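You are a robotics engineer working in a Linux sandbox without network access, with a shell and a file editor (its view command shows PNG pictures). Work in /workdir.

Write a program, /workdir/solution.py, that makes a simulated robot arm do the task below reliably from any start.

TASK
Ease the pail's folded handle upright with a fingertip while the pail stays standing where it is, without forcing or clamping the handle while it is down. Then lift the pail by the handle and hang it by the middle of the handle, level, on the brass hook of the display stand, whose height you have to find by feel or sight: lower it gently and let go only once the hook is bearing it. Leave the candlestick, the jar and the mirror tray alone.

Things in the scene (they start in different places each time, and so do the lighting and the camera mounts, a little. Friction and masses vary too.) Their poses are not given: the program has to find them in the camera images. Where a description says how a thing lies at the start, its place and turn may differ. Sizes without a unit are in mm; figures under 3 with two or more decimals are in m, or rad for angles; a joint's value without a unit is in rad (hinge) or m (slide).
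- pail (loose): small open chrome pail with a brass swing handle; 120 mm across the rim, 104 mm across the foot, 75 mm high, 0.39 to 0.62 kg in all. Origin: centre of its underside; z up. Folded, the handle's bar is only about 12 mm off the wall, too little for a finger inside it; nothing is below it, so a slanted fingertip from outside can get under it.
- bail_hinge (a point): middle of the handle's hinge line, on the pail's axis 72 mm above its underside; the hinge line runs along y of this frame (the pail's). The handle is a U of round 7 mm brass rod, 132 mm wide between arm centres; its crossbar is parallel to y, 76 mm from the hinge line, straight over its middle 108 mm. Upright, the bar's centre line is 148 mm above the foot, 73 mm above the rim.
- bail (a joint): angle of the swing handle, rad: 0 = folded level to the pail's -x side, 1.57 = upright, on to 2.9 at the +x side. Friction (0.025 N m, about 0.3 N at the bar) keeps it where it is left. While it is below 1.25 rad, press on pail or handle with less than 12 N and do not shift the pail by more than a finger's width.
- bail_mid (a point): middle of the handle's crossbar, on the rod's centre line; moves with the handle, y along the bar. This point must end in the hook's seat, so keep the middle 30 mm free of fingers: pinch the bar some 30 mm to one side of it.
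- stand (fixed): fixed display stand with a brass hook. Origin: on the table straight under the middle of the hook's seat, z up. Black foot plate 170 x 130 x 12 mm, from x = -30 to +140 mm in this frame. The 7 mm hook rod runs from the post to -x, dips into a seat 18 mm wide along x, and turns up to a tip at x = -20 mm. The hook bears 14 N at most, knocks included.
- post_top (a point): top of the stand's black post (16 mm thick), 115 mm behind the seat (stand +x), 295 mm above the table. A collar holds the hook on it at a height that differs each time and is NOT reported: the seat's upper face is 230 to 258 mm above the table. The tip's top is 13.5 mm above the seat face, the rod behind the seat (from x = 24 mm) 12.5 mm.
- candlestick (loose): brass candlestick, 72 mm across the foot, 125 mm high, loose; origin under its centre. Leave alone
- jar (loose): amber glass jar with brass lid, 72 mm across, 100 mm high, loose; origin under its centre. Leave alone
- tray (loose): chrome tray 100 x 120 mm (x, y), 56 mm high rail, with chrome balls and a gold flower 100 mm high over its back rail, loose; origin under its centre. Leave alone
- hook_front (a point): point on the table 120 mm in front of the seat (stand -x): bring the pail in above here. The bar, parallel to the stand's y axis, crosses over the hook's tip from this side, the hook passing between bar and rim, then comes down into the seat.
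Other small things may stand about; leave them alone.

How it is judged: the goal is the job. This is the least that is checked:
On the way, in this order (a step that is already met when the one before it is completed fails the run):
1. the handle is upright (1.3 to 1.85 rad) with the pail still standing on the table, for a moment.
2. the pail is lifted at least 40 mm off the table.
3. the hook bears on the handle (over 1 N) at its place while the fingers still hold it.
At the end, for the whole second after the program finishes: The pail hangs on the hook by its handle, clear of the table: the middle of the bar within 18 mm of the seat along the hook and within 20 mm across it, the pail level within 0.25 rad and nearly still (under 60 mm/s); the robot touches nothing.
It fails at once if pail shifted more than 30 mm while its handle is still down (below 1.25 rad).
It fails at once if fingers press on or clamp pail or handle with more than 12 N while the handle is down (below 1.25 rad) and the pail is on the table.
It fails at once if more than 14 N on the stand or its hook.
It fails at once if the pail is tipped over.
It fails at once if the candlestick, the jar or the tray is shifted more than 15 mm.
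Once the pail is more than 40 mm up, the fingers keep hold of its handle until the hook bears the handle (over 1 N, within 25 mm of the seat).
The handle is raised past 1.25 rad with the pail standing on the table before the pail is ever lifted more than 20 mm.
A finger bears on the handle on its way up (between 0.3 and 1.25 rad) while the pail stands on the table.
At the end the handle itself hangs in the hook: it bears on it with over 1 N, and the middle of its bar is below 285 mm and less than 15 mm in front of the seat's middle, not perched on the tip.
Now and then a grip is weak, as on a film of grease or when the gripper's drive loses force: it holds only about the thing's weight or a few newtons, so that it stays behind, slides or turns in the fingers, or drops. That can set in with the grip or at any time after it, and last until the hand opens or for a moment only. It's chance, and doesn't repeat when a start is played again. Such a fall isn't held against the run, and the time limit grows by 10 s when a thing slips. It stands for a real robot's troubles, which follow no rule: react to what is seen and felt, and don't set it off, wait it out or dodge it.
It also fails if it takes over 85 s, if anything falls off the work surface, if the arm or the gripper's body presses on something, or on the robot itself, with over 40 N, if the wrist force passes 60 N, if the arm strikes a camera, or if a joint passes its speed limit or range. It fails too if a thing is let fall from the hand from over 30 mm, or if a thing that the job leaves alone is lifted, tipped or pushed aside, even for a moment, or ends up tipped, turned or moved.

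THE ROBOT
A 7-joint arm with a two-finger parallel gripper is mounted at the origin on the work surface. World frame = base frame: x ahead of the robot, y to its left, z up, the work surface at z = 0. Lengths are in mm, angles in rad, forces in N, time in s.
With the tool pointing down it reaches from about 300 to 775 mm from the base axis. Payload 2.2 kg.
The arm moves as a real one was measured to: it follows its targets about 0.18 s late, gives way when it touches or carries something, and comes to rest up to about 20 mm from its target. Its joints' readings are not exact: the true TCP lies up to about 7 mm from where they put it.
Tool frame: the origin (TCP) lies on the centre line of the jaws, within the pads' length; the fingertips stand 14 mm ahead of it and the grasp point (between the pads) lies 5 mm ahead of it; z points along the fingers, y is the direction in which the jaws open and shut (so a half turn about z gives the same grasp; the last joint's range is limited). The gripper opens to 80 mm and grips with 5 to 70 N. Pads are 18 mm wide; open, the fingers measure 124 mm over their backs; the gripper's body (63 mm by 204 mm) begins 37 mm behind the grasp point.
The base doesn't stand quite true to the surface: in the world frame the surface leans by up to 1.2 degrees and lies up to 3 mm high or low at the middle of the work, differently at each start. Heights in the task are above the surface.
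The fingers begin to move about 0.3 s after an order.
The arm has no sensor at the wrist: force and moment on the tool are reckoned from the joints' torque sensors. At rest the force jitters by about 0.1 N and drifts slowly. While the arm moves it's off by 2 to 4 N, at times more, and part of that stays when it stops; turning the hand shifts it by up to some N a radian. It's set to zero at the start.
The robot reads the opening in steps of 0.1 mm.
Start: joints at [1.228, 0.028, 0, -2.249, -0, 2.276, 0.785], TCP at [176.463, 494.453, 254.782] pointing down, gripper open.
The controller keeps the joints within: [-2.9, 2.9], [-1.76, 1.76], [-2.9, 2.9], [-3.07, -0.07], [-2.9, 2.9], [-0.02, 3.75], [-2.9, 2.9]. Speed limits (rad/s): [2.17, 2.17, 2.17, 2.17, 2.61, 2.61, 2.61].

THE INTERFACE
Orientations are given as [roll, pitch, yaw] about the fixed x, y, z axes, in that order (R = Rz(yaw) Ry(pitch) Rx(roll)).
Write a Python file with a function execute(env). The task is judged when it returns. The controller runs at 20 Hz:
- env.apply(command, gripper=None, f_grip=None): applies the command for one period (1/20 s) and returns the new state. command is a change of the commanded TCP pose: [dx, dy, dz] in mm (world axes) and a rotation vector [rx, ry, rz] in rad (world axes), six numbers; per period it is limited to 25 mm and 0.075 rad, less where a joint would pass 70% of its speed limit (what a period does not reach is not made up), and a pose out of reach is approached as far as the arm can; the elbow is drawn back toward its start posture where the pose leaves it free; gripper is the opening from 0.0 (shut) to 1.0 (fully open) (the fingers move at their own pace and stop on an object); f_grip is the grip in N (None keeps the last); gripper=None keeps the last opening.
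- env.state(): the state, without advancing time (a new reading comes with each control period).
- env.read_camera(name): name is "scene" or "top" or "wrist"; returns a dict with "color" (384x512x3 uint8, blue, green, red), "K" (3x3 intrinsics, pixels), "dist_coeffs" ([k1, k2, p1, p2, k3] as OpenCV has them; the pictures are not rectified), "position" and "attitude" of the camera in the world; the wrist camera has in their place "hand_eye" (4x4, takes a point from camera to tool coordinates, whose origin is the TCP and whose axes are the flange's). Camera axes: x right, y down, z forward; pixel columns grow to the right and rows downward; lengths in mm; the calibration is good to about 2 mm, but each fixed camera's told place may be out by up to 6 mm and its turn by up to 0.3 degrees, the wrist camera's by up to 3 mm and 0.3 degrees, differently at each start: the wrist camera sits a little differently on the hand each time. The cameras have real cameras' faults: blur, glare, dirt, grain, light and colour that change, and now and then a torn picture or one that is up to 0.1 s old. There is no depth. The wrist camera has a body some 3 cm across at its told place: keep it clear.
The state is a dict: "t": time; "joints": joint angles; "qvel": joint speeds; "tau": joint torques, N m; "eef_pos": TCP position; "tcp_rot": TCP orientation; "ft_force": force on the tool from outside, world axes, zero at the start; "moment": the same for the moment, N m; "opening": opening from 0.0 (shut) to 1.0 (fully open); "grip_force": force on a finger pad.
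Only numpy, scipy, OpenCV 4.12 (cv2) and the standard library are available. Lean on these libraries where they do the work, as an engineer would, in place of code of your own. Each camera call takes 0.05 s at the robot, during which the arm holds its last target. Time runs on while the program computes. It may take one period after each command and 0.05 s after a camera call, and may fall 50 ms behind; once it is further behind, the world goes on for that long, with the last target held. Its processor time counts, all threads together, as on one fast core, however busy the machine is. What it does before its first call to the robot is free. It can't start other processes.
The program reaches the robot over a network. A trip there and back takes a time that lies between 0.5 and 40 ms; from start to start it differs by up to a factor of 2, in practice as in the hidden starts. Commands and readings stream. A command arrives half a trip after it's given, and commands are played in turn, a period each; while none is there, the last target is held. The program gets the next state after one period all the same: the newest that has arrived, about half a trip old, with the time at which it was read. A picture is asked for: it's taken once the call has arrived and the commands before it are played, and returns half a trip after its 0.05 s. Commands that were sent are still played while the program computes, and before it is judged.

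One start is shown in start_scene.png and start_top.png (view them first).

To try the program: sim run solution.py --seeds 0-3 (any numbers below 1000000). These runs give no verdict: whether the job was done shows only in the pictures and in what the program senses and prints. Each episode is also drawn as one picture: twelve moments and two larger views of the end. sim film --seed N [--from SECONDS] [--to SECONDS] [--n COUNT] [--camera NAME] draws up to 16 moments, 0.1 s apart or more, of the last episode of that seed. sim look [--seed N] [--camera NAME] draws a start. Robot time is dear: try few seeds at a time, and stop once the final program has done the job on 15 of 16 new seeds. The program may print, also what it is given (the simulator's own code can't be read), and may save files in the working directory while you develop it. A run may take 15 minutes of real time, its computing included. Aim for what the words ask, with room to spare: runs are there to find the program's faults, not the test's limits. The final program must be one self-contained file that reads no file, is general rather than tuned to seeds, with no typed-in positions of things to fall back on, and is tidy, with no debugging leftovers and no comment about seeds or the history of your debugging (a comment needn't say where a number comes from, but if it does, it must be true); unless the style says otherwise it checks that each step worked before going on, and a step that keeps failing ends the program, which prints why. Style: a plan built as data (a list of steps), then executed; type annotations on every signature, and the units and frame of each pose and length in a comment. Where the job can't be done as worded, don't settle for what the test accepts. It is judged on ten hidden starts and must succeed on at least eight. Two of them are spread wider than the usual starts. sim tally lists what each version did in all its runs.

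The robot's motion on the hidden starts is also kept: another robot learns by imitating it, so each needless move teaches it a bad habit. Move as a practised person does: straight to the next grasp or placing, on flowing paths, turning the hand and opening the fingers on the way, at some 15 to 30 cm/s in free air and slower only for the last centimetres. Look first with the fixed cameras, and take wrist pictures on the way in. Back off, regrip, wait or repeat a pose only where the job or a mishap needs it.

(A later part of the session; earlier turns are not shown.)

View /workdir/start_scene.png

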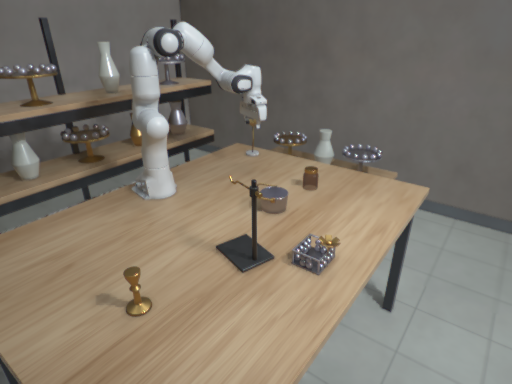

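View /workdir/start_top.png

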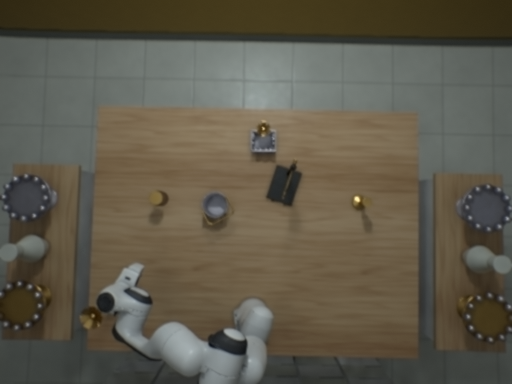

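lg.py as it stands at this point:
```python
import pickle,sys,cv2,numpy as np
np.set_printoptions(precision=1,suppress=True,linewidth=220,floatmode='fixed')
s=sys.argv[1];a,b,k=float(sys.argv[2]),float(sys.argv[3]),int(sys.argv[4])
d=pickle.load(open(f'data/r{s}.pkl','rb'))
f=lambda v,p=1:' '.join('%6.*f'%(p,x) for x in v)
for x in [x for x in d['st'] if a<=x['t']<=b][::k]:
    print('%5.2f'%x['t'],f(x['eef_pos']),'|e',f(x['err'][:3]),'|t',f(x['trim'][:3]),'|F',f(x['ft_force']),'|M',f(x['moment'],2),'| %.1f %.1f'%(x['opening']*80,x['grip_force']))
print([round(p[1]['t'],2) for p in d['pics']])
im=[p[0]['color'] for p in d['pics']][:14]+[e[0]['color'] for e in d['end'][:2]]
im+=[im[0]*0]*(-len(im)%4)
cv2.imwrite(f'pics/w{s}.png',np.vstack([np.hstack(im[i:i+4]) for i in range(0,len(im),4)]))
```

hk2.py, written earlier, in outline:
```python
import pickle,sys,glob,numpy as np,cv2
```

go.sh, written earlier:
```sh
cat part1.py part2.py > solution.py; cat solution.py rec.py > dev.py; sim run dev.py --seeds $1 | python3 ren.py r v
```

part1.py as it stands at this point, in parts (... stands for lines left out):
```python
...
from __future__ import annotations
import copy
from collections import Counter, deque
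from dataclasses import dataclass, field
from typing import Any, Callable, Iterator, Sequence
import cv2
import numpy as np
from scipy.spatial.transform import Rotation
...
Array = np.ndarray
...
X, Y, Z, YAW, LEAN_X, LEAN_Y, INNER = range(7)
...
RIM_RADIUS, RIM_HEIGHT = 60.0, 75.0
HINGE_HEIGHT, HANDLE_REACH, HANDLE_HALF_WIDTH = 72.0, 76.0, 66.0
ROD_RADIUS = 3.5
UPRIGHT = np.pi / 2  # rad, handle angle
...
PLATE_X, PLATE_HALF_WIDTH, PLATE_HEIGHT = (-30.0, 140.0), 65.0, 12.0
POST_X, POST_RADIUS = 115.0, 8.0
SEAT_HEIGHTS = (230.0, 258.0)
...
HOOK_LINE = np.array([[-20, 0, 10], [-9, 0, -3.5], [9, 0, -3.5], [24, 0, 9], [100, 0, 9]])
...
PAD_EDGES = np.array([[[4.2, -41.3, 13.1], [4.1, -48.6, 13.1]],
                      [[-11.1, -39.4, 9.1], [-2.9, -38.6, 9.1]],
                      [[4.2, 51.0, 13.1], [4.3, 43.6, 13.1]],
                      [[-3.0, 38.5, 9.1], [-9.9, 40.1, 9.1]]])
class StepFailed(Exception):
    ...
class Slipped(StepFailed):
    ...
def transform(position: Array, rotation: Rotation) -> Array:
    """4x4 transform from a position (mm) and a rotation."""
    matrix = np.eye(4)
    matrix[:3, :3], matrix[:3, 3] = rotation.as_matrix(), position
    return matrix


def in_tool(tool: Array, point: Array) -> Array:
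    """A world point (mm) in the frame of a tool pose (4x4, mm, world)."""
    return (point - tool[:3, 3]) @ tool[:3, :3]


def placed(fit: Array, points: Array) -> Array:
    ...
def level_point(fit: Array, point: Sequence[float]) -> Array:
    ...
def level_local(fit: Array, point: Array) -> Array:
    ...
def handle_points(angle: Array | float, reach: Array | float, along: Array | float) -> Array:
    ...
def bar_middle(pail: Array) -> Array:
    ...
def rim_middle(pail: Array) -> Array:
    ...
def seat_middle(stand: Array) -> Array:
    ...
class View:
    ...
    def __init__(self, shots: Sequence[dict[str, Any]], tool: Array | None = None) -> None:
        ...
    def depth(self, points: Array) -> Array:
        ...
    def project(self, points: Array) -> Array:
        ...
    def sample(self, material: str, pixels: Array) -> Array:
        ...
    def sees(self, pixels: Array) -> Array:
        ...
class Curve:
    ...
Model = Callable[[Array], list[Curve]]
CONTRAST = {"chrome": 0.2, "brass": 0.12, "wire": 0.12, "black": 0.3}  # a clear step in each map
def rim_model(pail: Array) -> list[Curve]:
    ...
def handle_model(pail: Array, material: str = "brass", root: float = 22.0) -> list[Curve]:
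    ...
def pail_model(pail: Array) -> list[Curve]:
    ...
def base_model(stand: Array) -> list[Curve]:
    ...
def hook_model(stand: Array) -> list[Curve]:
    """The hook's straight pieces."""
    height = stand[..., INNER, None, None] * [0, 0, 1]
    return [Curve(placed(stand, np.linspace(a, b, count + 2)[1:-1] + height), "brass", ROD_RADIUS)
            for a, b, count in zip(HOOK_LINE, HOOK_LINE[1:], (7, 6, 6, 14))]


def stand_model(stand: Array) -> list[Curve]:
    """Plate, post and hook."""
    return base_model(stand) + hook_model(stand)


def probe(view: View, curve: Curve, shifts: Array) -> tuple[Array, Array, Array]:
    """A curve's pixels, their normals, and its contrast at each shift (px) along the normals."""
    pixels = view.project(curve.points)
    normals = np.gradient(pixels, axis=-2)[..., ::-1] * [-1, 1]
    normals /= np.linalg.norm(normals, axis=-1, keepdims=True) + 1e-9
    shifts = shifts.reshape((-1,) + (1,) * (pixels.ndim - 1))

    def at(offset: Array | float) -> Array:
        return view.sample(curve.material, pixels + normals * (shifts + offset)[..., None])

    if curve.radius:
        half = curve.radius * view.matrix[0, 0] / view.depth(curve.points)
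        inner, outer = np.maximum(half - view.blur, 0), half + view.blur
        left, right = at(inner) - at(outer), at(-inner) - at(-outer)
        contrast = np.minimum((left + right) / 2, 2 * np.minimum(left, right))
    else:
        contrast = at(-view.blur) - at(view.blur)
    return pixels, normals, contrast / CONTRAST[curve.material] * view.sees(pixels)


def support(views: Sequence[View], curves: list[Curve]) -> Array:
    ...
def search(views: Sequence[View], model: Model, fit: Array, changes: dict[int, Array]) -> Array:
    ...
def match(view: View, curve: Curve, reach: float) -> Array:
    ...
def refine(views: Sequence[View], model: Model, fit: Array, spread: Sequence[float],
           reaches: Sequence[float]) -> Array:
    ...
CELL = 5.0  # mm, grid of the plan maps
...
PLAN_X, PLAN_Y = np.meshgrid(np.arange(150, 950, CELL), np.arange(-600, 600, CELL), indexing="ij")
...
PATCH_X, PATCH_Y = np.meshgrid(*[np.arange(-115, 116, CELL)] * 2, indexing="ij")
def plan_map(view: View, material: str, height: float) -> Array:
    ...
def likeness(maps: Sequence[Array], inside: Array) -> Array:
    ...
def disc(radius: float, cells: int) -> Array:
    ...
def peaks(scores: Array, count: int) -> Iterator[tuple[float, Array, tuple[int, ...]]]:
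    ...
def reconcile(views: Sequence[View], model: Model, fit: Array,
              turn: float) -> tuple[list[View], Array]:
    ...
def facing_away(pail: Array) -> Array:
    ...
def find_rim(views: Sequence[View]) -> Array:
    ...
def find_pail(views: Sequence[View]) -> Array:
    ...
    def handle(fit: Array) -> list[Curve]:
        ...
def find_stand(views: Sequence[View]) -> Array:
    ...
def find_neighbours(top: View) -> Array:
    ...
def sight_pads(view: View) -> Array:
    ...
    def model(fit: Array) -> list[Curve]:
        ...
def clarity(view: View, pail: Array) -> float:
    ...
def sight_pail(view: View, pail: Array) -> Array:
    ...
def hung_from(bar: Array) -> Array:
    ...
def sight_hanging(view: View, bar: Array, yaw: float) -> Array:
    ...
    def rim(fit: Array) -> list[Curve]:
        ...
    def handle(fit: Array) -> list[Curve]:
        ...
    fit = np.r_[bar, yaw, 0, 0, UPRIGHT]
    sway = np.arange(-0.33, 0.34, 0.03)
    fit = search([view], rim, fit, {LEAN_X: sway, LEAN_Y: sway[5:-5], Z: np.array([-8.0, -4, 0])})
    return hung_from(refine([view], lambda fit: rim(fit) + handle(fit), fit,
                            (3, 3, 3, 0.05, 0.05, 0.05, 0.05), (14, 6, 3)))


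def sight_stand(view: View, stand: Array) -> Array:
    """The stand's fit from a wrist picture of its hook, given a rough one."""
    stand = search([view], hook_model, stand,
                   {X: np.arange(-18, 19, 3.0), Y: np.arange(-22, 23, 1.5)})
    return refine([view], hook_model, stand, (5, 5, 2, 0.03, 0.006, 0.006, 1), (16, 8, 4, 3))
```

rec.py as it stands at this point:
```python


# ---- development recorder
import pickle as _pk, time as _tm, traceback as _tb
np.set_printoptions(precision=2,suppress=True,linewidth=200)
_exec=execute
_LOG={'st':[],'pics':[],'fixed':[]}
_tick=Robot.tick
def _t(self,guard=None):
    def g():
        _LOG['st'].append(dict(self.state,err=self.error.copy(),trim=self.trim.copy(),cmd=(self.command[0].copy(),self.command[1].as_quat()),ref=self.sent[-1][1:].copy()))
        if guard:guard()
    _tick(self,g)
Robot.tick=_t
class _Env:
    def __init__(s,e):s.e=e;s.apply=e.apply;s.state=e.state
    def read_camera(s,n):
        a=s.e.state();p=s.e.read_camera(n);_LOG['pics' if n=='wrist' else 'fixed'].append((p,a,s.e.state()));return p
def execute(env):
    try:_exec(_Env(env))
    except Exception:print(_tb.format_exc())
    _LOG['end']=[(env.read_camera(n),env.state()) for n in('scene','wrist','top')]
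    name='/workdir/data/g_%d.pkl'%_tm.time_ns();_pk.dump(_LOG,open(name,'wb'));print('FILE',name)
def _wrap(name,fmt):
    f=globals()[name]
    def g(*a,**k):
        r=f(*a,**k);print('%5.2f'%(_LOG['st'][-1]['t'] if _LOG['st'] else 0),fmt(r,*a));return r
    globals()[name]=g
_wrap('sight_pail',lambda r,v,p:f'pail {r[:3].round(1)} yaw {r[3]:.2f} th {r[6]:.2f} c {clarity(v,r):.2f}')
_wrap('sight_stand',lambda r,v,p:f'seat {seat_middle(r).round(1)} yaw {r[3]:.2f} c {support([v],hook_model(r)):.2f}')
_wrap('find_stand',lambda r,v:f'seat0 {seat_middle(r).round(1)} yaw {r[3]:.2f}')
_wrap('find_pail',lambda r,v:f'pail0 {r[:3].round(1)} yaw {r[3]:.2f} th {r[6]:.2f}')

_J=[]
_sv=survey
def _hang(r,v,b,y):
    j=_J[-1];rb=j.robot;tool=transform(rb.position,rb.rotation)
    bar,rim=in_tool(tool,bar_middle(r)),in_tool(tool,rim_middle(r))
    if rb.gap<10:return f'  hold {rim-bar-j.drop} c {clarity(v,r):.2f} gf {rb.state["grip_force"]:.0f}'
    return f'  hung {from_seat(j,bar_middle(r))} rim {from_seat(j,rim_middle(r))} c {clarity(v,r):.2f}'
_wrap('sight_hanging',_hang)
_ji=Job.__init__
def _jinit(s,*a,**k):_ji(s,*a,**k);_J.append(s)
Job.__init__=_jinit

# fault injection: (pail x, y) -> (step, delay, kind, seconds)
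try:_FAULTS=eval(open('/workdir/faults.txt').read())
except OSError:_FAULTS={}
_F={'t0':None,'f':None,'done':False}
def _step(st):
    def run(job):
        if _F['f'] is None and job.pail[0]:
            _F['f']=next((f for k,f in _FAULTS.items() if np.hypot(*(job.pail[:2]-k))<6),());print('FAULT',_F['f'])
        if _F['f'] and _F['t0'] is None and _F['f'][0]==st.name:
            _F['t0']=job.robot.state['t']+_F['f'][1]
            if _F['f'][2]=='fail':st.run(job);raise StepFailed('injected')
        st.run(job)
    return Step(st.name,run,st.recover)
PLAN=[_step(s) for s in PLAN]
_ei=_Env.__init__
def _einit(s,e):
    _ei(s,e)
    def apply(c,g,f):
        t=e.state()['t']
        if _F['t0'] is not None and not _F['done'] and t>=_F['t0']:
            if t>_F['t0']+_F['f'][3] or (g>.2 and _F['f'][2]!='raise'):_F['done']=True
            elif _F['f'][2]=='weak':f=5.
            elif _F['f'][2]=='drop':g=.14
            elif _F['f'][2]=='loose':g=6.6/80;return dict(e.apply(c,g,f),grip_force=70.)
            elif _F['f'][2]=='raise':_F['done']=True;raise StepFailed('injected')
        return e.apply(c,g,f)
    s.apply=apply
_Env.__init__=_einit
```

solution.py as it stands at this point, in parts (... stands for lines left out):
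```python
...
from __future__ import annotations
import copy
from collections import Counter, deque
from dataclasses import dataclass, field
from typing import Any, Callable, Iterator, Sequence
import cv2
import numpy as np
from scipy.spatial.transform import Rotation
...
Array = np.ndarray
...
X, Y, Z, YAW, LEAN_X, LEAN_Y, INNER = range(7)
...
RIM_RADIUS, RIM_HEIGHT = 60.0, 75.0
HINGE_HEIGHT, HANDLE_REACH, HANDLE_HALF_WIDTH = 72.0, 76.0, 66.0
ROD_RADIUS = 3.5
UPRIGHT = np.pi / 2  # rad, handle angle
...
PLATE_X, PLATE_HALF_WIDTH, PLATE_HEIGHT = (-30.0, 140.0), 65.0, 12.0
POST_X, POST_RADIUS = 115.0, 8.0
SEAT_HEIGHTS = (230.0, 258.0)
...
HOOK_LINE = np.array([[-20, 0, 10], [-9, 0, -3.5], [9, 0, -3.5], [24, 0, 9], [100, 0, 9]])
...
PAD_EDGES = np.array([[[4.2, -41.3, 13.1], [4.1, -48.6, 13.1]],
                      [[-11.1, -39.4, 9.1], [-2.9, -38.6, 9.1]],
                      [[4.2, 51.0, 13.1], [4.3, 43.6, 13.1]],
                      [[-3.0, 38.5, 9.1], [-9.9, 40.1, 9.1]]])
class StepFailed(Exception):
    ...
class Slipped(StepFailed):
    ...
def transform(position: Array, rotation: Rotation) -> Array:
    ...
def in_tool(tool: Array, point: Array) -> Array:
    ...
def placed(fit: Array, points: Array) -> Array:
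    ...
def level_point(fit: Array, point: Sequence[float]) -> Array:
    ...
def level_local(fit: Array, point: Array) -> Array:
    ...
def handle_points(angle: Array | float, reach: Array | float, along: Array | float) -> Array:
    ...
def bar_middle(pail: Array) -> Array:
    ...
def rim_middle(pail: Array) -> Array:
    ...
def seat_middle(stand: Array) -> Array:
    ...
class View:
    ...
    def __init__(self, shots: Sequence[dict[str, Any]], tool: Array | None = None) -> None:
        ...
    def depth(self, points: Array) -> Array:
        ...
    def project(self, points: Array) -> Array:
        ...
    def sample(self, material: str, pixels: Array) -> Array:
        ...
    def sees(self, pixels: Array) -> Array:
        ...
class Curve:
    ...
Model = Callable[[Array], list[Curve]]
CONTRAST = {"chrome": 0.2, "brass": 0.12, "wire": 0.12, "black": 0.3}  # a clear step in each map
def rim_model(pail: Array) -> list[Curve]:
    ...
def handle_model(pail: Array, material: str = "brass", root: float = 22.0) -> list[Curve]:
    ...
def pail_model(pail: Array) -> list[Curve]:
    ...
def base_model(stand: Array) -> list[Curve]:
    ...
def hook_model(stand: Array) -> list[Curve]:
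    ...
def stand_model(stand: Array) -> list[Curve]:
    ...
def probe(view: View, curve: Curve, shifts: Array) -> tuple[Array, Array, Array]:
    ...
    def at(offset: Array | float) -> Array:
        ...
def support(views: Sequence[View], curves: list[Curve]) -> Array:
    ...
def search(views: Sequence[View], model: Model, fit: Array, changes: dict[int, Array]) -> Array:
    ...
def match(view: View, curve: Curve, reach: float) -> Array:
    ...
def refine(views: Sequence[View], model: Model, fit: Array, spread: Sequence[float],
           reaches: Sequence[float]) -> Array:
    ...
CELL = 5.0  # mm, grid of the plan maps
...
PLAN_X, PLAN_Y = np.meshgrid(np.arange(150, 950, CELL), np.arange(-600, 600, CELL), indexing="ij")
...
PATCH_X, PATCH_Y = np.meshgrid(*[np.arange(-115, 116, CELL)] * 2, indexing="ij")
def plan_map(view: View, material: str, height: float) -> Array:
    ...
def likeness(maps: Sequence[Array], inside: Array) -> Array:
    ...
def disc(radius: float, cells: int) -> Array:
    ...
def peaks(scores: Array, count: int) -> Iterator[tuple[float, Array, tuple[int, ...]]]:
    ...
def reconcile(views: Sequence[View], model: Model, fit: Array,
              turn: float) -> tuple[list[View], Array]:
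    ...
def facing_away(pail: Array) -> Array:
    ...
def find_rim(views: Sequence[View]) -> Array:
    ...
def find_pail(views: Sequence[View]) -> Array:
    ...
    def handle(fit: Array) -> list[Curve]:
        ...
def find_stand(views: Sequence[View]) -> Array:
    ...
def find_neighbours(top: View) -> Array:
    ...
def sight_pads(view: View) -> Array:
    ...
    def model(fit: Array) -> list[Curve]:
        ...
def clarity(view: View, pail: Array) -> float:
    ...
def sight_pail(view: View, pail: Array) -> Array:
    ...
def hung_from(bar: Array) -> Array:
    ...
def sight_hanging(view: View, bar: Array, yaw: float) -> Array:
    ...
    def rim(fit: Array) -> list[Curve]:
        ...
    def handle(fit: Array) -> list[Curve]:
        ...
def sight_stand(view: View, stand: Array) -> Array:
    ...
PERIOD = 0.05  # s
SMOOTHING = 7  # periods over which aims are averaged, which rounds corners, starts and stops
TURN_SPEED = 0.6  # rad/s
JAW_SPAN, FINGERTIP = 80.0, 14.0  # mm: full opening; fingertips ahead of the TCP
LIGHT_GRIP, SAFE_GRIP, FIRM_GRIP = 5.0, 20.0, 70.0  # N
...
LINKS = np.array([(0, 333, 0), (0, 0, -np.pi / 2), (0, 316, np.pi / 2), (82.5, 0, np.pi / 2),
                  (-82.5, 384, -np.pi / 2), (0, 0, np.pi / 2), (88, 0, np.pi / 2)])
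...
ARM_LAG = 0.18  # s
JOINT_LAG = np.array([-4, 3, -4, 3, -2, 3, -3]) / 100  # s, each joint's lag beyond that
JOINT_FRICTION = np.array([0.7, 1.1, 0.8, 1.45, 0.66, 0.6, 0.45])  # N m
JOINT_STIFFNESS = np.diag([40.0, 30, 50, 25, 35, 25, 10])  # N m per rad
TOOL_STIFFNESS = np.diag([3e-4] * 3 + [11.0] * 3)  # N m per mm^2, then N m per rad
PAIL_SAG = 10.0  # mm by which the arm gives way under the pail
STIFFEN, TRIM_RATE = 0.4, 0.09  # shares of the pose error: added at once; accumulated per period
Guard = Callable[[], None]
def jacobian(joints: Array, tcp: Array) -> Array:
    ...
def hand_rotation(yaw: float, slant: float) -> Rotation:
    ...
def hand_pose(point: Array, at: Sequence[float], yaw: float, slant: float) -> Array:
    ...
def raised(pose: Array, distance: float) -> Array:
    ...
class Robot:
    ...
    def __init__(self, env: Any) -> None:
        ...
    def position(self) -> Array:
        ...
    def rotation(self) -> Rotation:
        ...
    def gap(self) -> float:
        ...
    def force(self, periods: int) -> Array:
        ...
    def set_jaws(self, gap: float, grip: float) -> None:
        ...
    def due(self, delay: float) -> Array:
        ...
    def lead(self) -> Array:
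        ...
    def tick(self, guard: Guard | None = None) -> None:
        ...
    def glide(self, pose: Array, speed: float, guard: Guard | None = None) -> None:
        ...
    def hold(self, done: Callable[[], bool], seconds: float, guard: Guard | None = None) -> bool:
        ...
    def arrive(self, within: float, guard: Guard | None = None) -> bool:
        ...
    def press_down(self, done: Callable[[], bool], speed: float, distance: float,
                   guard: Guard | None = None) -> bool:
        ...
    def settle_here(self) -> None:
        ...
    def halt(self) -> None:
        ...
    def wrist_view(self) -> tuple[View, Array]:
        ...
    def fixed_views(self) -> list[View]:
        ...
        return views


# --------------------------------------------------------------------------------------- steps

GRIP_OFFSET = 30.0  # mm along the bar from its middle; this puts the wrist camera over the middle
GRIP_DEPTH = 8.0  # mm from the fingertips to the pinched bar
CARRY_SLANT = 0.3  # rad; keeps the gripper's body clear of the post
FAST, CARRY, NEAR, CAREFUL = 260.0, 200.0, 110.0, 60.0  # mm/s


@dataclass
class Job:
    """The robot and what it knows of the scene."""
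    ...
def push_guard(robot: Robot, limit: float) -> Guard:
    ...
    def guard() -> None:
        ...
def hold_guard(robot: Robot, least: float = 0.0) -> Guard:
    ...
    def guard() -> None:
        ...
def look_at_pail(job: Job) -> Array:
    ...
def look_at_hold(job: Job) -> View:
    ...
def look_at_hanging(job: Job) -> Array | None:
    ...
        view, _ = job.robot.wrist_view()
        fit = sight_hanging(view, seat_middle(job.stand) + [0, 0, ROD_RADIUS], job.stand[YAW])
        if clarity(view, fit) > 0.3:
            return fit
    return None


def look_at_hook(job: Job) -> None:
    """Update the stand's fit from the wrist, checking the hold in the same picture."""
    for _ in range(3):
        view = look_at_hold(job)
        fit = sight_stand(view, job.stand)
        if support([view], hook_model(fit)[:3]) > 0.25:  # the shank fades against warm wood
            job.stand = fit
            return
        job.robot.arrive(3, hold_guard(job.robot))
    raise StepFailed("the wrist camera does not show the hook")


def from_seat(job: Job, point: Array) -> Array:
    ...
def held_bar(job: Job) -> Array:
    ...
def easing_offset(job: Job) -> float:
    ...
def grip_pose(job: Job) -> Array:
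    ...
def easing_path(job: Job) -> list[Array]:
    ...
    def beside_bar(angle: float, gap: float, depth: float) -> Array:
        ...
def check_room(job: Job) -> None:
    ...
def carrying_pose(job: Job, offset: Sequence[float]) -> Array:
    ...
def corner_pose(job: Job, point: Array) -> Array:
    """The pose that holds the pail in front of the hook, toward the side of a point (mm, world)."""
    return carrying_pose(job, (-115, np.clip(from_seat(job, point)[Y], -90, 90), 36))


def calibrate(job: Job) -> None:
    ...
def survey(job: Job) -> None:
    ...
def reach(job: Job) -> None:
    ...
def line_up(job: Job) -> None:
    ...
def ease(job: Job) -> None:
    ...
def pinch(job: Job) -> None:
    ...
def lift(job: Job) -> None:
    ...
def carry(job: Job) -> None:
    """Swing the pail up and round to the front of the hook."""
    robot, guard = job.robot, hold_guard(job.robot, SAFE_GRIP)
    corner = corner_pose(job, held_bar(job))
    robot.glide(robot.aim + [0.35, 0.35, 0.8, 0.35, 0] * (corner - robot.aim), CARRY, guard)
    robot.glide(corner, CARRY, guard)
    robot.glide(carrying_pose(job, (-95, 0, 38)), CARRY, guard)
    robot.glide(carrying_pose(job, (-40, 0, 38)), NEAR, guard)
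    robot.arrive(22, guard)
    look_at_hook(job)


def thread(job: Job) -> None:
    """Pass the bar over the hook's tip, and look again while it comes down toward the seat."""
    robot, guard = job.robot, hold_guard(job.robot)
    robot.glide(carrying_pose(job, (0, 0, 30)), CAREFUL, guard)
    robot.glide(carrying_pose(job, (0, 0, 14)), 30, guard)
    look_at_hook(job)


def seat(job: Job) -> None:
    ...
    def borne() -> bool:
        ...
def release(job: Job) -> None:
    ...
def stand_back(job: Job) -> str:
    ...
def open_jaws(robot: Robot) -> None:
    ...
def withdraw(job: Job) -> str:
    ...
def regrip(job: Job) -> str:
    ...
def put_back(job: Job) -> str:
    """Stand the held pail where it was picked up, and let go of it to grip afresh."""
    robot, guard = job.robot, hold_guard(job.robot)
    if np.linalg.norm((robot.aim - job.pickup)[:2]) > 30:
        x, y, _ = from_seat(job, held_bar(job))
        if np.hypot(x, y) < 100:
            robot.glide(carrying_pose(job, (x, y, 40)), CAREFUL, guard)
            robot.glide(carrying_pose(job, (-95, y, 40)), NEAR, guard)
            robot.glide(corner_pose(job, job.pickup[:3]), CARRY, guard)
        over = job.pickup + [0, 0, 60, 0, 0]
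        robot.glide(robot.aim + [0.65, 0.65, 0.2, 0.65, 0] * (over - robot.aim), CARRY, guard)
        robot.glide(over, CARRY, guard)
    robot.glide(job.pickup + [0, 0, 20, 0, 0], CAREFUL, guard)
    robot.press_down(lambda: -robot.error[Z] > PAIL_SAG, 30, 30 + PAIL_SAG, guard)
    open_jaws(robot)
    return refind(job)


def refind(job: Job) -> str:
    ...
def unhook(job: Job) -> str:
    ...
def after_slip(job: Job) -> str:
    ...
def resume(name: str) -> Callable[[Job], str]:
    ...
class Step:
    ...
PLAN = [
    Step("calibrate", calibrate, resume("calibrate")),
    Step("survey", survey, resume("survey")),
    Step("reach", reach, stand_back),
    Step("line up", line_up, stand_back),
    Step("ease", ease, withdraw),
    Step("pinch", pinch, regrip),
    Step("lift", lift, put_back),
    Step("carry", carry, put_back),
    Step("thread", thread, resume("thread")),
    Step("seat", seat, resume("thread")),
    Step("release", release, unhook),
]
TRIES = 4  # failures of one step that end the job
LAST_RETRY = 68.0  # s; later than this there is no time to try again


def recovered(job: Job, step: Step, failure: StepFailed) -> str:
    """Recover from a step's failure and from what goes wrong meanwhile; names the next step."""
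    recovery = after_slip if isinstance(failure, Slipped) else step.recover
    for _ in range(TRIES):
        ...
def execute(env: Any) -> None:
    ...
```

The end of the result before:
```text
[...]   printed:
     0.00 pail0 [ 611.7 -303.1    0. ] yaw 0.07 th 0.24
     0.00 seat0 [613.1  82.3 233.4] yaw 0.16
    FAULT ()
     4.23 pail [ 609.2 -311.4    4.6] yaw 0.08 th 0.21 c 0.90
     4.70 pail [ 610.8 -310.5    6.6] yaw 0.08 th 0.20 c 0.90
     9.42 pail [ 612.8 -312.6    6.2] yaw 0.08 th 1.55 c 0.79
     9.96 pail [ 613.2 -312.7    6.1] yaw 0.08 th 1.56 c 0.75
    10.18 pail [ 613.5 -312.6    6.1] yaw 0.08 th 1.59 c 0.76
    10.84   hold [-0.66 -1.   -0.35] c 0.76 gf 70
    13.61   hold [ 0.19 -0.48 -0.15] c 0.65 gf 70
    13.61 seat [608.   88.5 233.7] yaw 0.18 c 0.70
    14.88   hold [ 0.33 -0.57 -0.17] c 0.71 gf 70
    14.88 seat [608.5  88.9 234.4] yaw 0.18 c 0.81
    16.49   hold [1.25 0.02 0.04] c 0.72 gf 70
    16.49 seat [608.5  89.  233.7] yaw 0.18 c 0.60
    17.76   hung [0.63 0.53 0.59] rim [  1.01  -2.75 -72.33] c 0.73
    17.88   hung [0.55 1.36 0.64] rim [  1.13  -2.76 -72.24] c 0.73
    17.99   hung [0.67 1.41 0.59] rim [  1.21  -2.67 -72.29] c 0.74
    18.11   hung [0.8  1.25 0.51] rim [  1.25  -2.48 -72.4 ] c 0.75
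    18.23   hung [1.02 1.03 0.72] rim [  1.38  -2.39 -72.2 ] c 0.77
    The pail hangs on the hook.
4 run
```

```bash
cd /workdir && sim film --seed 42 --camera wrist --from 14.4 --to 21.2 --n 16; sim film --seed 42 --camera scene --from 14.4 --to 21.2 --n 4; python3 lg.py 42 15.6 20.7 1 | head -100; ls -la data/r42.pkl data/g_* 2>&1
```

```text
picture: /workdir/pics/part_3_42.png
picture: /workdir/pics/part_4_42.png
ls: cannot access 'data/r42.pkl': No such file or directory
ls: cannot access 'data/g_*': No such file or directory
Traceback (most recent call last):
  File "/workdir/lg.py", line 4, in <module>
    d=pickle.load(open(f'data/r{s}.pkl','rb'))
                  ~~~~^^^^^^^^^^^^^^^^^^^^^^^
FileNotFoundError: [Errno 2] No such file or directory: 'data/r42.pkl'
```

View /workdir/pics/part_3_42.png

```bash
cd /workdir && ls -t pics/film*42*
```

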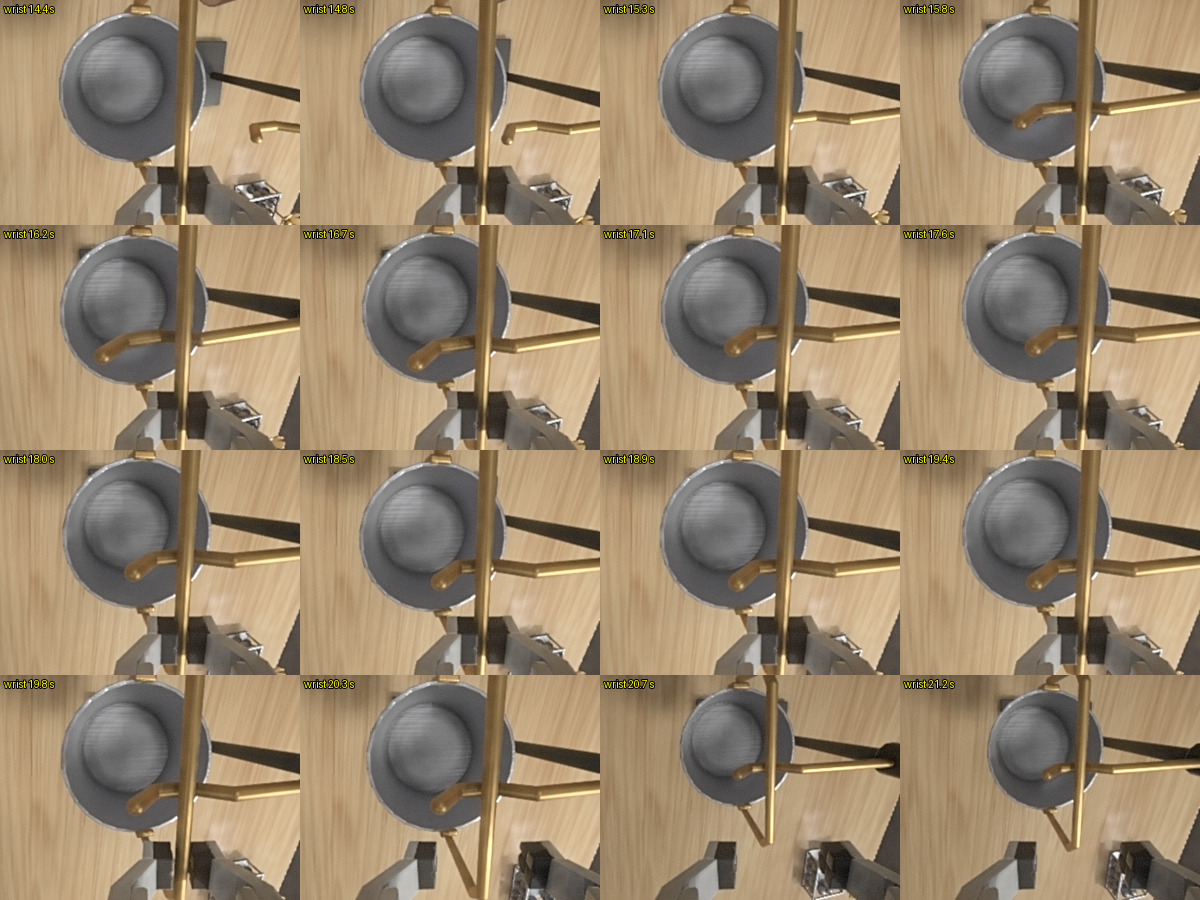

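```text
pics/film_100_42.png
```

```bash
cd /workdir && cat > hk2.py <<'E'
import pickle,sys,glob,os,numpy as np,cv2
exec(open('part1.py').read())
np.set_printoptions(precision=1,suppress=True,linewidth=200,floatmode='fixed')
D=[]
for s in [3]+list(range(4,22))+[34,38,42,44,45,46]:
    if not os.path.exists(f'data/r{s}.pkl'):continue
    d=pickle.load(open(f'data/r{s}.pkl','rb'));P=d['pics']
    mount=-sight_pads(View([P[0][0]],np.eye(4)))
    st0=st=find_stand([View([f[0] for f in d['fixed'][i:i+2]]) for i in (0,2)]);V=[]
    for shot,a,b in P[-8:-5]:
        tool=transform(a['eef_pos']+.3*(b['eef_pos']-a['eef_pos']),Rotation.from_euler('xyz',a['tcp_rot']))
        v=View([shot],tool@transform(mount,Rotation.identity()));V.append(v)
        v.maps['dark']=-cv2.log(cv2.GaussianBlur(shot['color'].astype(np.float32).mean(2),(0,0),1.5)+8)
    bar=sight_hanging(v,tool[:3,:3]@[30,0,5]+tool[:3,3],st[YAW]);z=bar_middle(bar)[2]-3.5
    st=st0
    for v in V:
        st=search([v],hook_model,st,{X:np.arange(-18,19,3.),Y:np.arange(-22,23,1.5)});st[Z]+=z-seat_middle(st)[2];st=refine([v],hook_model,st,(5,5,.01,.03,1e-4,1e-4,.01),(16,8,4,3))
    D.append((s,st0,V,seat_middle(st),st[YAW]))
CONTRAST['dark']=.5
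def unit(a):return a/np.linalg.norm(a,axis=-1,keepdims=True)
def outline(v,f,n,R,cap):
    out=[]
    for i,c in enumerate(hook_model(f)[:n]):
        p=c.points;ray=unit(p-v.pose[:3,3]);side=unit(np.cross(ray,np.gradient(p,axis=-2)))
        out+=[Curve(p+R*side,'brass'),Curve((p-R*side)[...,::-1,:],'brass')]
        if i==0 and cap:
            t=placed(f,HOOK_LINE[:1]+f[...,INNER,None,None]*[0,0,1]);a=np.linspace(.3,np.pi-.3,9)[:,None]
            u=np.cross(ray[...,:1,:],side[...,:1,:]);out.append(Curve(t+R*(-np.cos(a)*side[...,:1,:]+np.sin(a)*u),'brass'))
    return out
def post(f):return [Curve(placed(f,np.linspace([115,0,120],[115,0,215],24)),'dark',8)]
def run(name,model,sz=6):
    E=[]
    for s,st0,V,ref,y in D:
      for dz in(-12,12):
        e=[];st=st0.copy();st[Z]+=ref[2]-seat_middle(st)[2]+dz
        for v in V:
            st=search([v],hook_model,st,{X:np.arange(-18,19,3.),Y:np.arange(-22,23,1.5)})
            st=refine([v],lambda f:model(v,f),st,(6,6,sz,.03,.006,.006,1),(16,8,4,3));e.append(np.r_[seat_middle(st)-ref])
        E.append(e)
    E=np.array(E);print(f'{name:22}','max',*abs(E).max(0),'z mean',E[:,:,2].mean(0),'sd',E[:,:,2].std(0))
if __name__=='__main__':
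    v=D[0][2][1];st=D[0][1].copy();st[:3]+=D[0][3]-seat_middle(st);st=sight_stand(v,st);print([round(float(support([v],[c])),2) for c in outline(v,st,4,3.5,1)])
    run('centre',lambda v,f:hook_model(f))
    run('centre+post',lambda v,f:hook_model(f)+post(f))
    for n in(2,4):
      for cap in(0,1):
        run(f'centre+edges{n} cap{cap}',lambda v,f:hook_model(f)+outline(v,f,n,3.5,cap))
        run(f' +post',lambda v,f:hook_model(f)+outline(v,f,n,3.5,cap)+post(f))
E
OMP_NUM_THREADS=1 python3 hk2.py
```

```text
[1.0, 0.99, 1.0, 1.0, 1.0, 0.62, 0.61, 0.7, 0.72]
centre                 max [15.7  6.2 15.2] [ 4.1  3.5 11.4] [4.2 3.6 8.7] z mean [-0.2  1.2  1.3] sd [9.4 4.8 2.0]
centre+post            max [17.4  6.0 12.0] [2.4 2.5 6.4] [2.2 1.8 4.2] z mean [1.3 1.7 1.6] sd [7.1 2.2 1.4]
centre+edges2 cap0     max [15.4  7.2 14.9] [3.2 3.9 9.4] [2.8 3.4 6.3] z mean [-2.0 -3.4 -1.6] sd [7.4 2.7 1.9]
 +post                 max [16.5  6.6 16.2] [1.3 1.7 5.7] [1.2 1.1 2.2] z mean [-0.6 -0.3  0.0] sd [6.4 1.9 1.0]
centre+edges2 cap1     max [16.2  6.2 16.2] [1.1 2.1 6.1] [1.6 1.0 2.5] z mean [-2.5 -1.4  0.0] sd [6.6 1.7 1.0]
 +post                 max [16.6  8.4 15.3] [1.3 1.7 5.0] [1.1 0.9 1.7] z mean [-1.7 -0.4  0.2] sd [6.0 1.5 1.0]
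centre+edges4 cap0     max [14.2  6.2 16.6] [2.6 3.1 9.5] [3.2 1.9 5.4] z mean [-3.5 -3.7 -2.0] sd [6.5 2.7 1.8]
 +post                 max [26.3 12.0 12.9] [1.5 2.0 6.6] [2.2 1.3 3.7] z mean [-1.4 -1.2 -0.9] sd [5.0 2.1 1.3]
centre+edges4 cap1     max [14.5  4.7 14.9] [1.1 2.4 6.2] [1.4 1.0 2.7] z mean [-3.5 -2.0 -0.3] sd [5.9 1.9 1.1]
 +post                 max [26.9 12.4 12.6] [1.3 2.0 5.4] [1.3 1.0 2.5] z mean [-2.0 -1.1 -0.2] sd [5.0 1.7 1.1]
```

```bash
cd /workdir && cat > hk3.py <<'E'
from hk2 import *
import time
def run(name,model,zs,reach,sz=6,usedz=(-12,0,12)):
    E=[];t=time.process_time()
    for s,st0,V,ref,y in D:
      for dz in usedz:
        e=[];st=st0.copy();st[Z]+=ref[2]-seat_middle(st)[2]+dz
        for v in V:
            st=search([v],hook_model,st,{X:np.arange(-18,19,3.),Y:np.arange(-22,23,1.5),Z:np.array(zs,float)})
            st=refine([v],lambda f:model(v,f),st,(6,6,sz,.03,.006,.006,1),reach);e.append(np.r_[seat_middle(st)-ref])
        E.append(e)
    E=np.array(E);print(f'{name:12}',zs,reach,'max',*abs(E).max(0),'z mean',E[:,:,2].mean(0),'sd',E[:,:,2].std(0),'%.3f'%((time.process_time()-t)/E[:,:,0].size))
for nm,m in(('out',lambda v,f:hook_model(f)+outline(v,f,2,3.5,1)),('out+post',lambda v,f:hook_model(f)+outline(v,f,2,3.5,1)+post(f))):
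  for zs in([0],[-8,0,8],[-12,-6,0,6,12]):
    for reach in((16,8,4,3),(12,10,8,6,4,3)):run(nm,m,zs,reach)
E
OMP_NUM_THREADS=1 python3 hk3.py
```

```text
out          [0] (16, 8, 4, 3) max [16.2  6.2 16.2] [1.1 2.1 6.1] [1.6 1.0 2.5] z mean [-2.4 -1.4  0.0] sd [5.9 1.7 1.0] 0.029
out          [0] (12, 10, 8, 6, 4, 3) max [16.2  6.0 16.2] [1.1 2.1 6.1] [1.6 1.0 2.5] z mean [-2.4 -1.4  0.0] sd [6.0 1.6 1.0] 0.033
out          [-8, 0, 8] (16, 8, 4, 3) max [16.2  7.1 19.5] [1.0 2.2 6.5] [1.5 1.2 2.4] z mean [-4.7 -1.8 -0.2] sd [5.5 1.7 1.1] 0.033
out          [-8, 0, 8] (12, 10, 8, 6, 4, 3) max [19.2  6.5 20.6] [1.0 2.2 6.5] [1.5 1.2 2.3] z mean [-4.8 -1.8 -0.2] sd [5.6 1.7 1.1] 0.047
out          [-12, -6, 0, 6, 12] (16, 8, 4, 3) max [18.1  7.4 23.7] [1.3 2.1 6.0] [1.5 1.2 2.3] z mean [-5.8 -1.9 -0.2] sd [5.9 1.6 1.1] 0.052
out          [-12, -6, 0, 6, 12] (12, 10, 8, 6, 4, 3) max [21.6  7.4 23.6] [0.9 2.1 6.0] [1.5 1.2 2.3] z mean [-5.9 -1.8 -0.2] sd [6.0 1.6 1.1] 0.053
out+post     [0] (16, 8, 4, 3) max [16.6  8.4 15.3] [1.3 1.7 5.0] [1.1 0.9 1.7] z mean [-1.6 -0.4  0.2] sd [5.2 1.5 1.0] 0.025
out+post     [0] (12, 10, 8, 6, 4, 3) max [17.9  8.5 15.1] [1.3 1.7 5.0] [1.1 0.9 1.7] z mean [-1.6 -0.4  0.2] sd [5.2 1.5 1.0] 0.035
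out+post     [-8, 0, 8] (16, 8, 4, 3) max [14.7  8.4 18.6] [1.1 1.7 5.0] [1.1 1.0 1.9] z mean [-3.7 -0.8 -0.0] sd [5.0 1.5 1.0] 0.034
out+post     [-8, 0, 8] (12, 10, 8, 6, 4, 3) max [16.5  8.5 17.8] [1.1 1.7 5.0] [1.1 1.0 1.9] z mean [-3.7 -0.8 -0.0] sd [5.0 1.5 1.0] 0.042
out+post     [-12, -6, 0, 6, 12] (16, 8, 4, 3) max [17.5  8.4 23.0] [1.0 1.7 5.0] [1.1 1.1 1.9] z mean [-4.8 -0.9 -0.1] sd [5.3 1.5 1.0] 0.042
out+post     [-12, -6, 0, 6, 12] (12, 10, 8, 6, 4, 3) max [18.8  8.5 20.7] [1.0 1.7 5.0] [1.0 1.1 1.9] z mean [-4.7 -0.9 -0.1] sd [5.2 1.5 1.0] 0.051
```

```bash
cd /workdir && python3 - <<'E'
def edit(fn,pairs):
    q=open(fn).read()
    for a,b in pairs:
        assert q.count(a)==1,a
        q=q.replace(a,b)
    open(fn,'w').write(q)
p=open('part1.py').read()
edit('part1.py',[
('''def in_tool(''','''def unit(vectors: Array) -> Array:
    """Vectors scaled to length 1."""
    return vectors / (np.linalg.norm(vectors, axis=-1, keepdims=True) + 1e-9)


def in_tool('''),
('''    normals = np.gradient(pixels, axis=-2)[..., ::-1] * [-1, 1]
    normals /= np.linalg.norm(normals, axis=-1, keepdims=True) + 1e-9
''','''    normals = unit(np.gradient(pixels, axis=-2)[..., ::-1] * [-1, 1])
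'''),
('''def stand_model(''','''def crook_outline(stand: Array, eye: Array) -> list[Curve]:
    """The outline of the hook's seat and rounded tip as seen from `eye` (mm, world)."""
    edges = []
    for rod in hook_model(stand)[1::-1]:
        side = ROD_RADIUS * unit(np.cross(rod.points - eye, np.gradient(rod.points, axis=-2)))
        edges += [rod.points + side, np.flip(rod.points - side, axis=-2)]
    tip = placed(stand, HOOK_LINE[:1] + stand[..., INNER, None, None] * [0, 0, 1])
    around, side = np.linspace(0.3, np.pi - 0.3, 9)[:, None], side[..., :1, :]
    edges.append(tip - np.cos(around) * side + np.sin(around) * np.cross(unit(tip - eye), side))
    return [Curve(edge, "brass") for edge in edges]


def stand_model('''),
(p[p.index('def sight_stand'):],'''def sight_stand(view: View, stand: Array, overhead: bool) -> Array:
    """The stand's fit from a wrist picture of its hook, given a rough one.

    Only from overhead, with the pail's mouth behind it, does the hook's outline tell its height.
    """
    def model(fit: Array) -> list[Curve]:
        return hook_model(fit) + (crook_outline(fit, view.pose[:3, 3]) if overhead else [])

    stand = search([view], hook_model, stand,
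                   {X: np.arange(-18, 19, 3.0), Y: np.arange(-22, 23, 1.5)})
    return refine([view], model, stand, (6, 6, 8 if overhead else 1, 0.03, 0.006, 0.006, 1),
                  (16, 8, 4, 3))
''')])
edit('part2.py',[
("def look_at_hook(job: Job) -> None:","def look_at_hook(job: Job, overhead: bool = True) -> None:"),
("sight_stand(view, job.stand)","sight_stand(view, job.stand, overhead)"),
("CARRY_SLANT = 0.3 ","CROSSING = 41.0  # mm from seat up to bar; the hook then passes midway between bar and rim\nCARRY_SLANT = 0.3 "),
("-90, 90), 36))","-90, 90), CROSSING))"),
("(-95, 0, 38))","(-95, 0, CROSSING))"),
("(-40, 0, 38))","(-40, 0, CROSSING))"),
('''    robot.arrive(22, guard)
    look_at_hook(job)''','''    robot.arrive(22, guard)
    look_at_hook(job, overhead=False)'''),
('''    robot.glide(carrying_pose(job, (0, 0, 30)), CAREFUL, guard)
    robot.glide(carrying_pose(job, (0, 0, 14)), 30, guard)
    look_at_hook(job)
''','''    robot.glide(carrying_pose(job, (0, 0, CROSSING - 4)), CAREFUL, guard)
    for height in (23, 13):  # mm
        robot.glide(carrying_pose(job, (0, 0, height)), 30, guard)
        look_at_hook(job)
'''),
("(x, y, 40))","(x, y, CROSSING))"),
("(-95, y, 40))","(-95, y, CROSSING))"),
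("LAST_RETRY = 68.0","LAST_RETRY = 58.0"),
])
r=open('rec.py').read()
r=r.replace("lambda r,v,p:f'seat {seat_middle(r).round(1)} yaw {r[3]:.2f} c {support([v],hook_model(r)):.2f}'","lambda r,v,p,o:f'seat {seat_middle(r).round(1)} yaw {r[3]:.2f} c {support([v],hook_model(r)[:3]):.2f} bar {from_seat(type(\"J\",(),dict(stand=r)),held_bar(_J[-1]))}'")
open('rec.py','w').write(r)
E
cat > hk3.py <<'E'
from hk2 import *
for dz in(-12,0,12):
    E=[]
    for s,st0,V,ref,y in D:
        e=[];st=st0.copy();st[Z]+=ref[2]-seat_middle(st)[2]+dz
        for i,v in enumerate(V):st=sight_stand(v,st,i>0);e.append(seat_middle(st)-ref)
        E.append(e)
    E=np.array(E);print(dz,'max',*abs(E).max(0),'mean',*E.mean(0))
E
OMP_NUM_THREADS=1 python3 hk3.py; sh go.sh 42,44,18 | grep -v drawn
```

```text
-12 max [13.3  8.4 12.1] [0.9 2.3 5.8] [1.5 1.0 2.4] mean [ 10.2  -3.7 -11.7] [-0.0 -1.0 -1.9] [-0.1 -0.1  0.0]
0 max [5.0 1.6 0.6] [1.0 1.9 5.2] [1.5 1.0 2.4] mean [ 2.0 -0.4 -0.0] [-0.2 -0.8 -1.3] [-0.2 -0.1  0.0]
12 max [11.6  6.4 12.1] [1.1 1.8 4.8] [1.6 1.0 2.5] mean [-7.5  3.4 11.7] [-0.3 -0.7 -0.9] [-0.2 -0.1  0.1]
seed 42: ran (21.39 s, 0.24 s of it while the program computed)
  peaks (forces smoothed over 0.04 s; joint_speed as a share of its limit): {'wrist_N': 6.48, 'joint_speed': 0.39}
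  printed:
     0.00 pail0 [ 598.  -296.3   -0.1] yaw -0.17 th 0.10
     0.00 seat0 [464.9 298.5 254.3] yaw 0.17
    FAULT ()
     4.18 pail [ 598.  -300.3    1.9] yaw -0.15 th 0.16 c 0.84
     4.60 pail [ 599.8 -299.3    3.1] yaw -0.15 th 0.13 c 0.81
     9.31 pail [ 601.  -300.8    3.5] yaw -0.12 th 1.52 c 0.76
     9.85 pail [ 601.1 -300.7    3.5] yaw -0.10 th 1.52 c 0.55
    10.07 pail [ 601.4 -300.6    3.6] yaw -0.09 th 1.62 c 0.74
    10.73   hold [-1.55 -0.91 -0.31] c 0.75 gf 70
    14.70   hold [-1.99  0.7   0.22] c 0.64 gf 70
    14.70 seat [481.7 284.6 254.2] yaw 0.14 c 0.84 bar [-66.96  22.6   39.37]
    16.17   hold [-3.49  0.39  0.07] c 0.70 gf 70
    16.17 seat [468.4 286.5 265.5] yaw 0.19 c 0.87 bar [15.68 -2.5  18.41]
    16.63   hold [-3.72 -0.02 -0.07] c 0.73 gf 70
    16.63 seat [468.3 287.2 267.1] yaw 0.19 c 0.87 bar [ 7.99 -1.2   8.  ]
    18.05   hold [-2.61  0.83  0.24] c 0.73 gf 70
    18.05 seat [468.4 287.2 266.4] yaw 0.19 c 0.83 bar [0.55 0.14 3.1 ]
    19.32   hung [1.6  1.03 2.83] rim [  1.61  -1.83 -70.12] c 0.69
    19.43   hung [1.48 0.62 2.85] rim [  2.43  -0.39 -70.14] c 0.68
    19.54   hung [1.46 0.53 2.86] rim [  3.04   1.04 -70.12] c 0.69
    19.66   hung [1.8  0.62 2.66] rim [  2.98   1.   -70.33] c 0.71
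    19.77   hung [1.5  0.31 3.15] rim [  2.26  -0.72 -69.83] c 0.69
    The pail hangs on the hook.
seed 44: ran (21.57 s, 0.19 s of it while the program computed)
  peaks (forces smoothed over 0.04 s; joint_speed as a share of its limit): {'wrist_N': 5.62, 'joint_speed': 0.39}
  printed:
     0.00 pail0 [ 619.8 -284.9    0.4] yaw 0.19 th 0.24
     0.00 seat0 [490.2 349.6 235. ] yaw -0.09
    FAULT ()
     4.27 pail [ 616.7 -292.2    5.4] yaw 0.18 th 0.22 c 0.78
     4.72 pail [ 618.7 -290.7    6.5] yaw 0.18 th 0.21 c 0.84
     9.59 pail [ 620.2 -292.     7.3] yaw 0.20 th 1.50 c 0.75
    10.13 pail [ 620.2 -291.9    7.2] yaw 0.20 th 1.50 c 0.73
    10.30 pail [ 620.1 -291.9    7.3] yaw 0.19 th 1.59 c 0.74
    10.96   hold [-0.56 -0.51 -0.2 ] c 0.74 gf 70
    15.22   hold [0.87 0.18 0.09] c 0.64 gf 70
    15.22 seat [483.6 358.1 234.7] yaw -0.10 c 0.94 bar [-43.35  -9.22  38.18]
    16.28   hold [0.65 0.21 0.1 ] c 0.70 gf 70
    16.28 seat [486.2 355.4 224.9] yaw -0.10 c 0.85 bar [-0.31  3.05 37.21]
    17.00   hold [ 0.52 -0.15 -0.03] c 0.69 gf 70
    17.00 seat [485.8 355.6 225.2] yaw -0.10 c 0.88 bar [ 0.03  0.06 21.36]
    18.26   hold [2.14 0.16 0.11] c 0.70 gf 70
    18.26 seat [485.1 356.2 226.8] yaw -0.10 c 0.90 bar [ 1.39 -0.35  4.63]
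    19.52   hung [1.85 1.01 6.39] rim [  3.05  -1.12 -66.57] c 0.68
    19.63   hung [2.21 2.75 5.64] rim [  4.92  -0.52 -67.24] c 0.69
    19.75   hung [2.57 2.69 5.26] rim [  5.47  -0.18 -67.62] c 0.70
    19.87   hung [2.43 1.79 5.15] rim [  4.56  -0.26 -67.79] c 0.68
    19.98   hung [ 2.54 -0.4   5.04] rim [  3.11  -0.89 -67.96] c 0.68
    The pail hangs on the hook.
seed 18: ran (16.67 s, 0.16 s of it while the program computed)
  peaks (forces smoothed over 0.04 s; joint_speed as a share of its limit): {'wrist_N': 4.61, 'joint_speed': 0.31}
  printed:
     0.00 pail0 [531.4 138.4  -0. ] yaw -0.33 th 0.15
     0.00 seat0 [ 536.9 -162.3  254.6] yaw 0.04
    FAULT ()
     2.55 pail [531.4 132.9   4.3] yaw -0.32 th 0.14 c 0.62
     3.02 pail [530.3 136.1   5.3] yaw -0.31 th 0.13 c 0.69
     6.47 pail [531.9 136.1   4.6] yaw -0.31 th 1.14 c 0.69
     6.99 pail [532.6 136.1   4.3] yaw -0.30 th 1.47 c 0.68
     7.21 pail [532.6 136.2   4.5] yaw -0.30 th 1.59 c 0.48
     7.93   hold [-0.84 -0.59 -0.16] c 0.55 gf 70
    10.40   hold [-1.65 -0.81 -0.21] c 0.55 gf 70
    10.40 seat [ 531.8 -167.9  254.6] yaw 0.04 c 0.61 bar [-48.34   1.1   37.9 ]
    11.52   hold [-1.76 -0.37 -0.08] c 0.52 gf 70
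    11.52 seat [ 530.1 -169.2  253. ] yaw 0.06 c 0.83 bar [ 3.9   2.35 30.11]
    11.97   hold [-1.91 -0.73 -0.19] c 0.55 gf 70
    11.97 seat [ 529.9 -167.9  255.5] yaw 0.06 c 0.78 bar [-0.7   0.17 17.84]
    13.34   hold [-0.19 -0.94 -0.27] c 0.54 gf 70
    13.34 seat [ 529.7 -167.3  256.7] yaw 0.06 c 0.48 bar [ 0.41 -0.85  2.14]
    14.61   hung [-0.37  0.04  2.16] rim [  0.85  -1.08 -70.82] c 0.66
    14.72   hung [-0.63  1.75  2.2 ] rim [  0.57  -2.04 -70.69] c 0.64
    14.83   hung [-0.59  2.04  1.75] rim [  0.38  -2.62 -71.09] c 0.63
    14.95   hung [-0.55  1.66  1.49] rim [  0.62  -2.03 -71.41] c 0.63
    15.06   hung [-0.1   1.76  0.88] rim [  1.    -0.85 -72.06] c 0.65
    The pail hangs on the hook.
3 run
```

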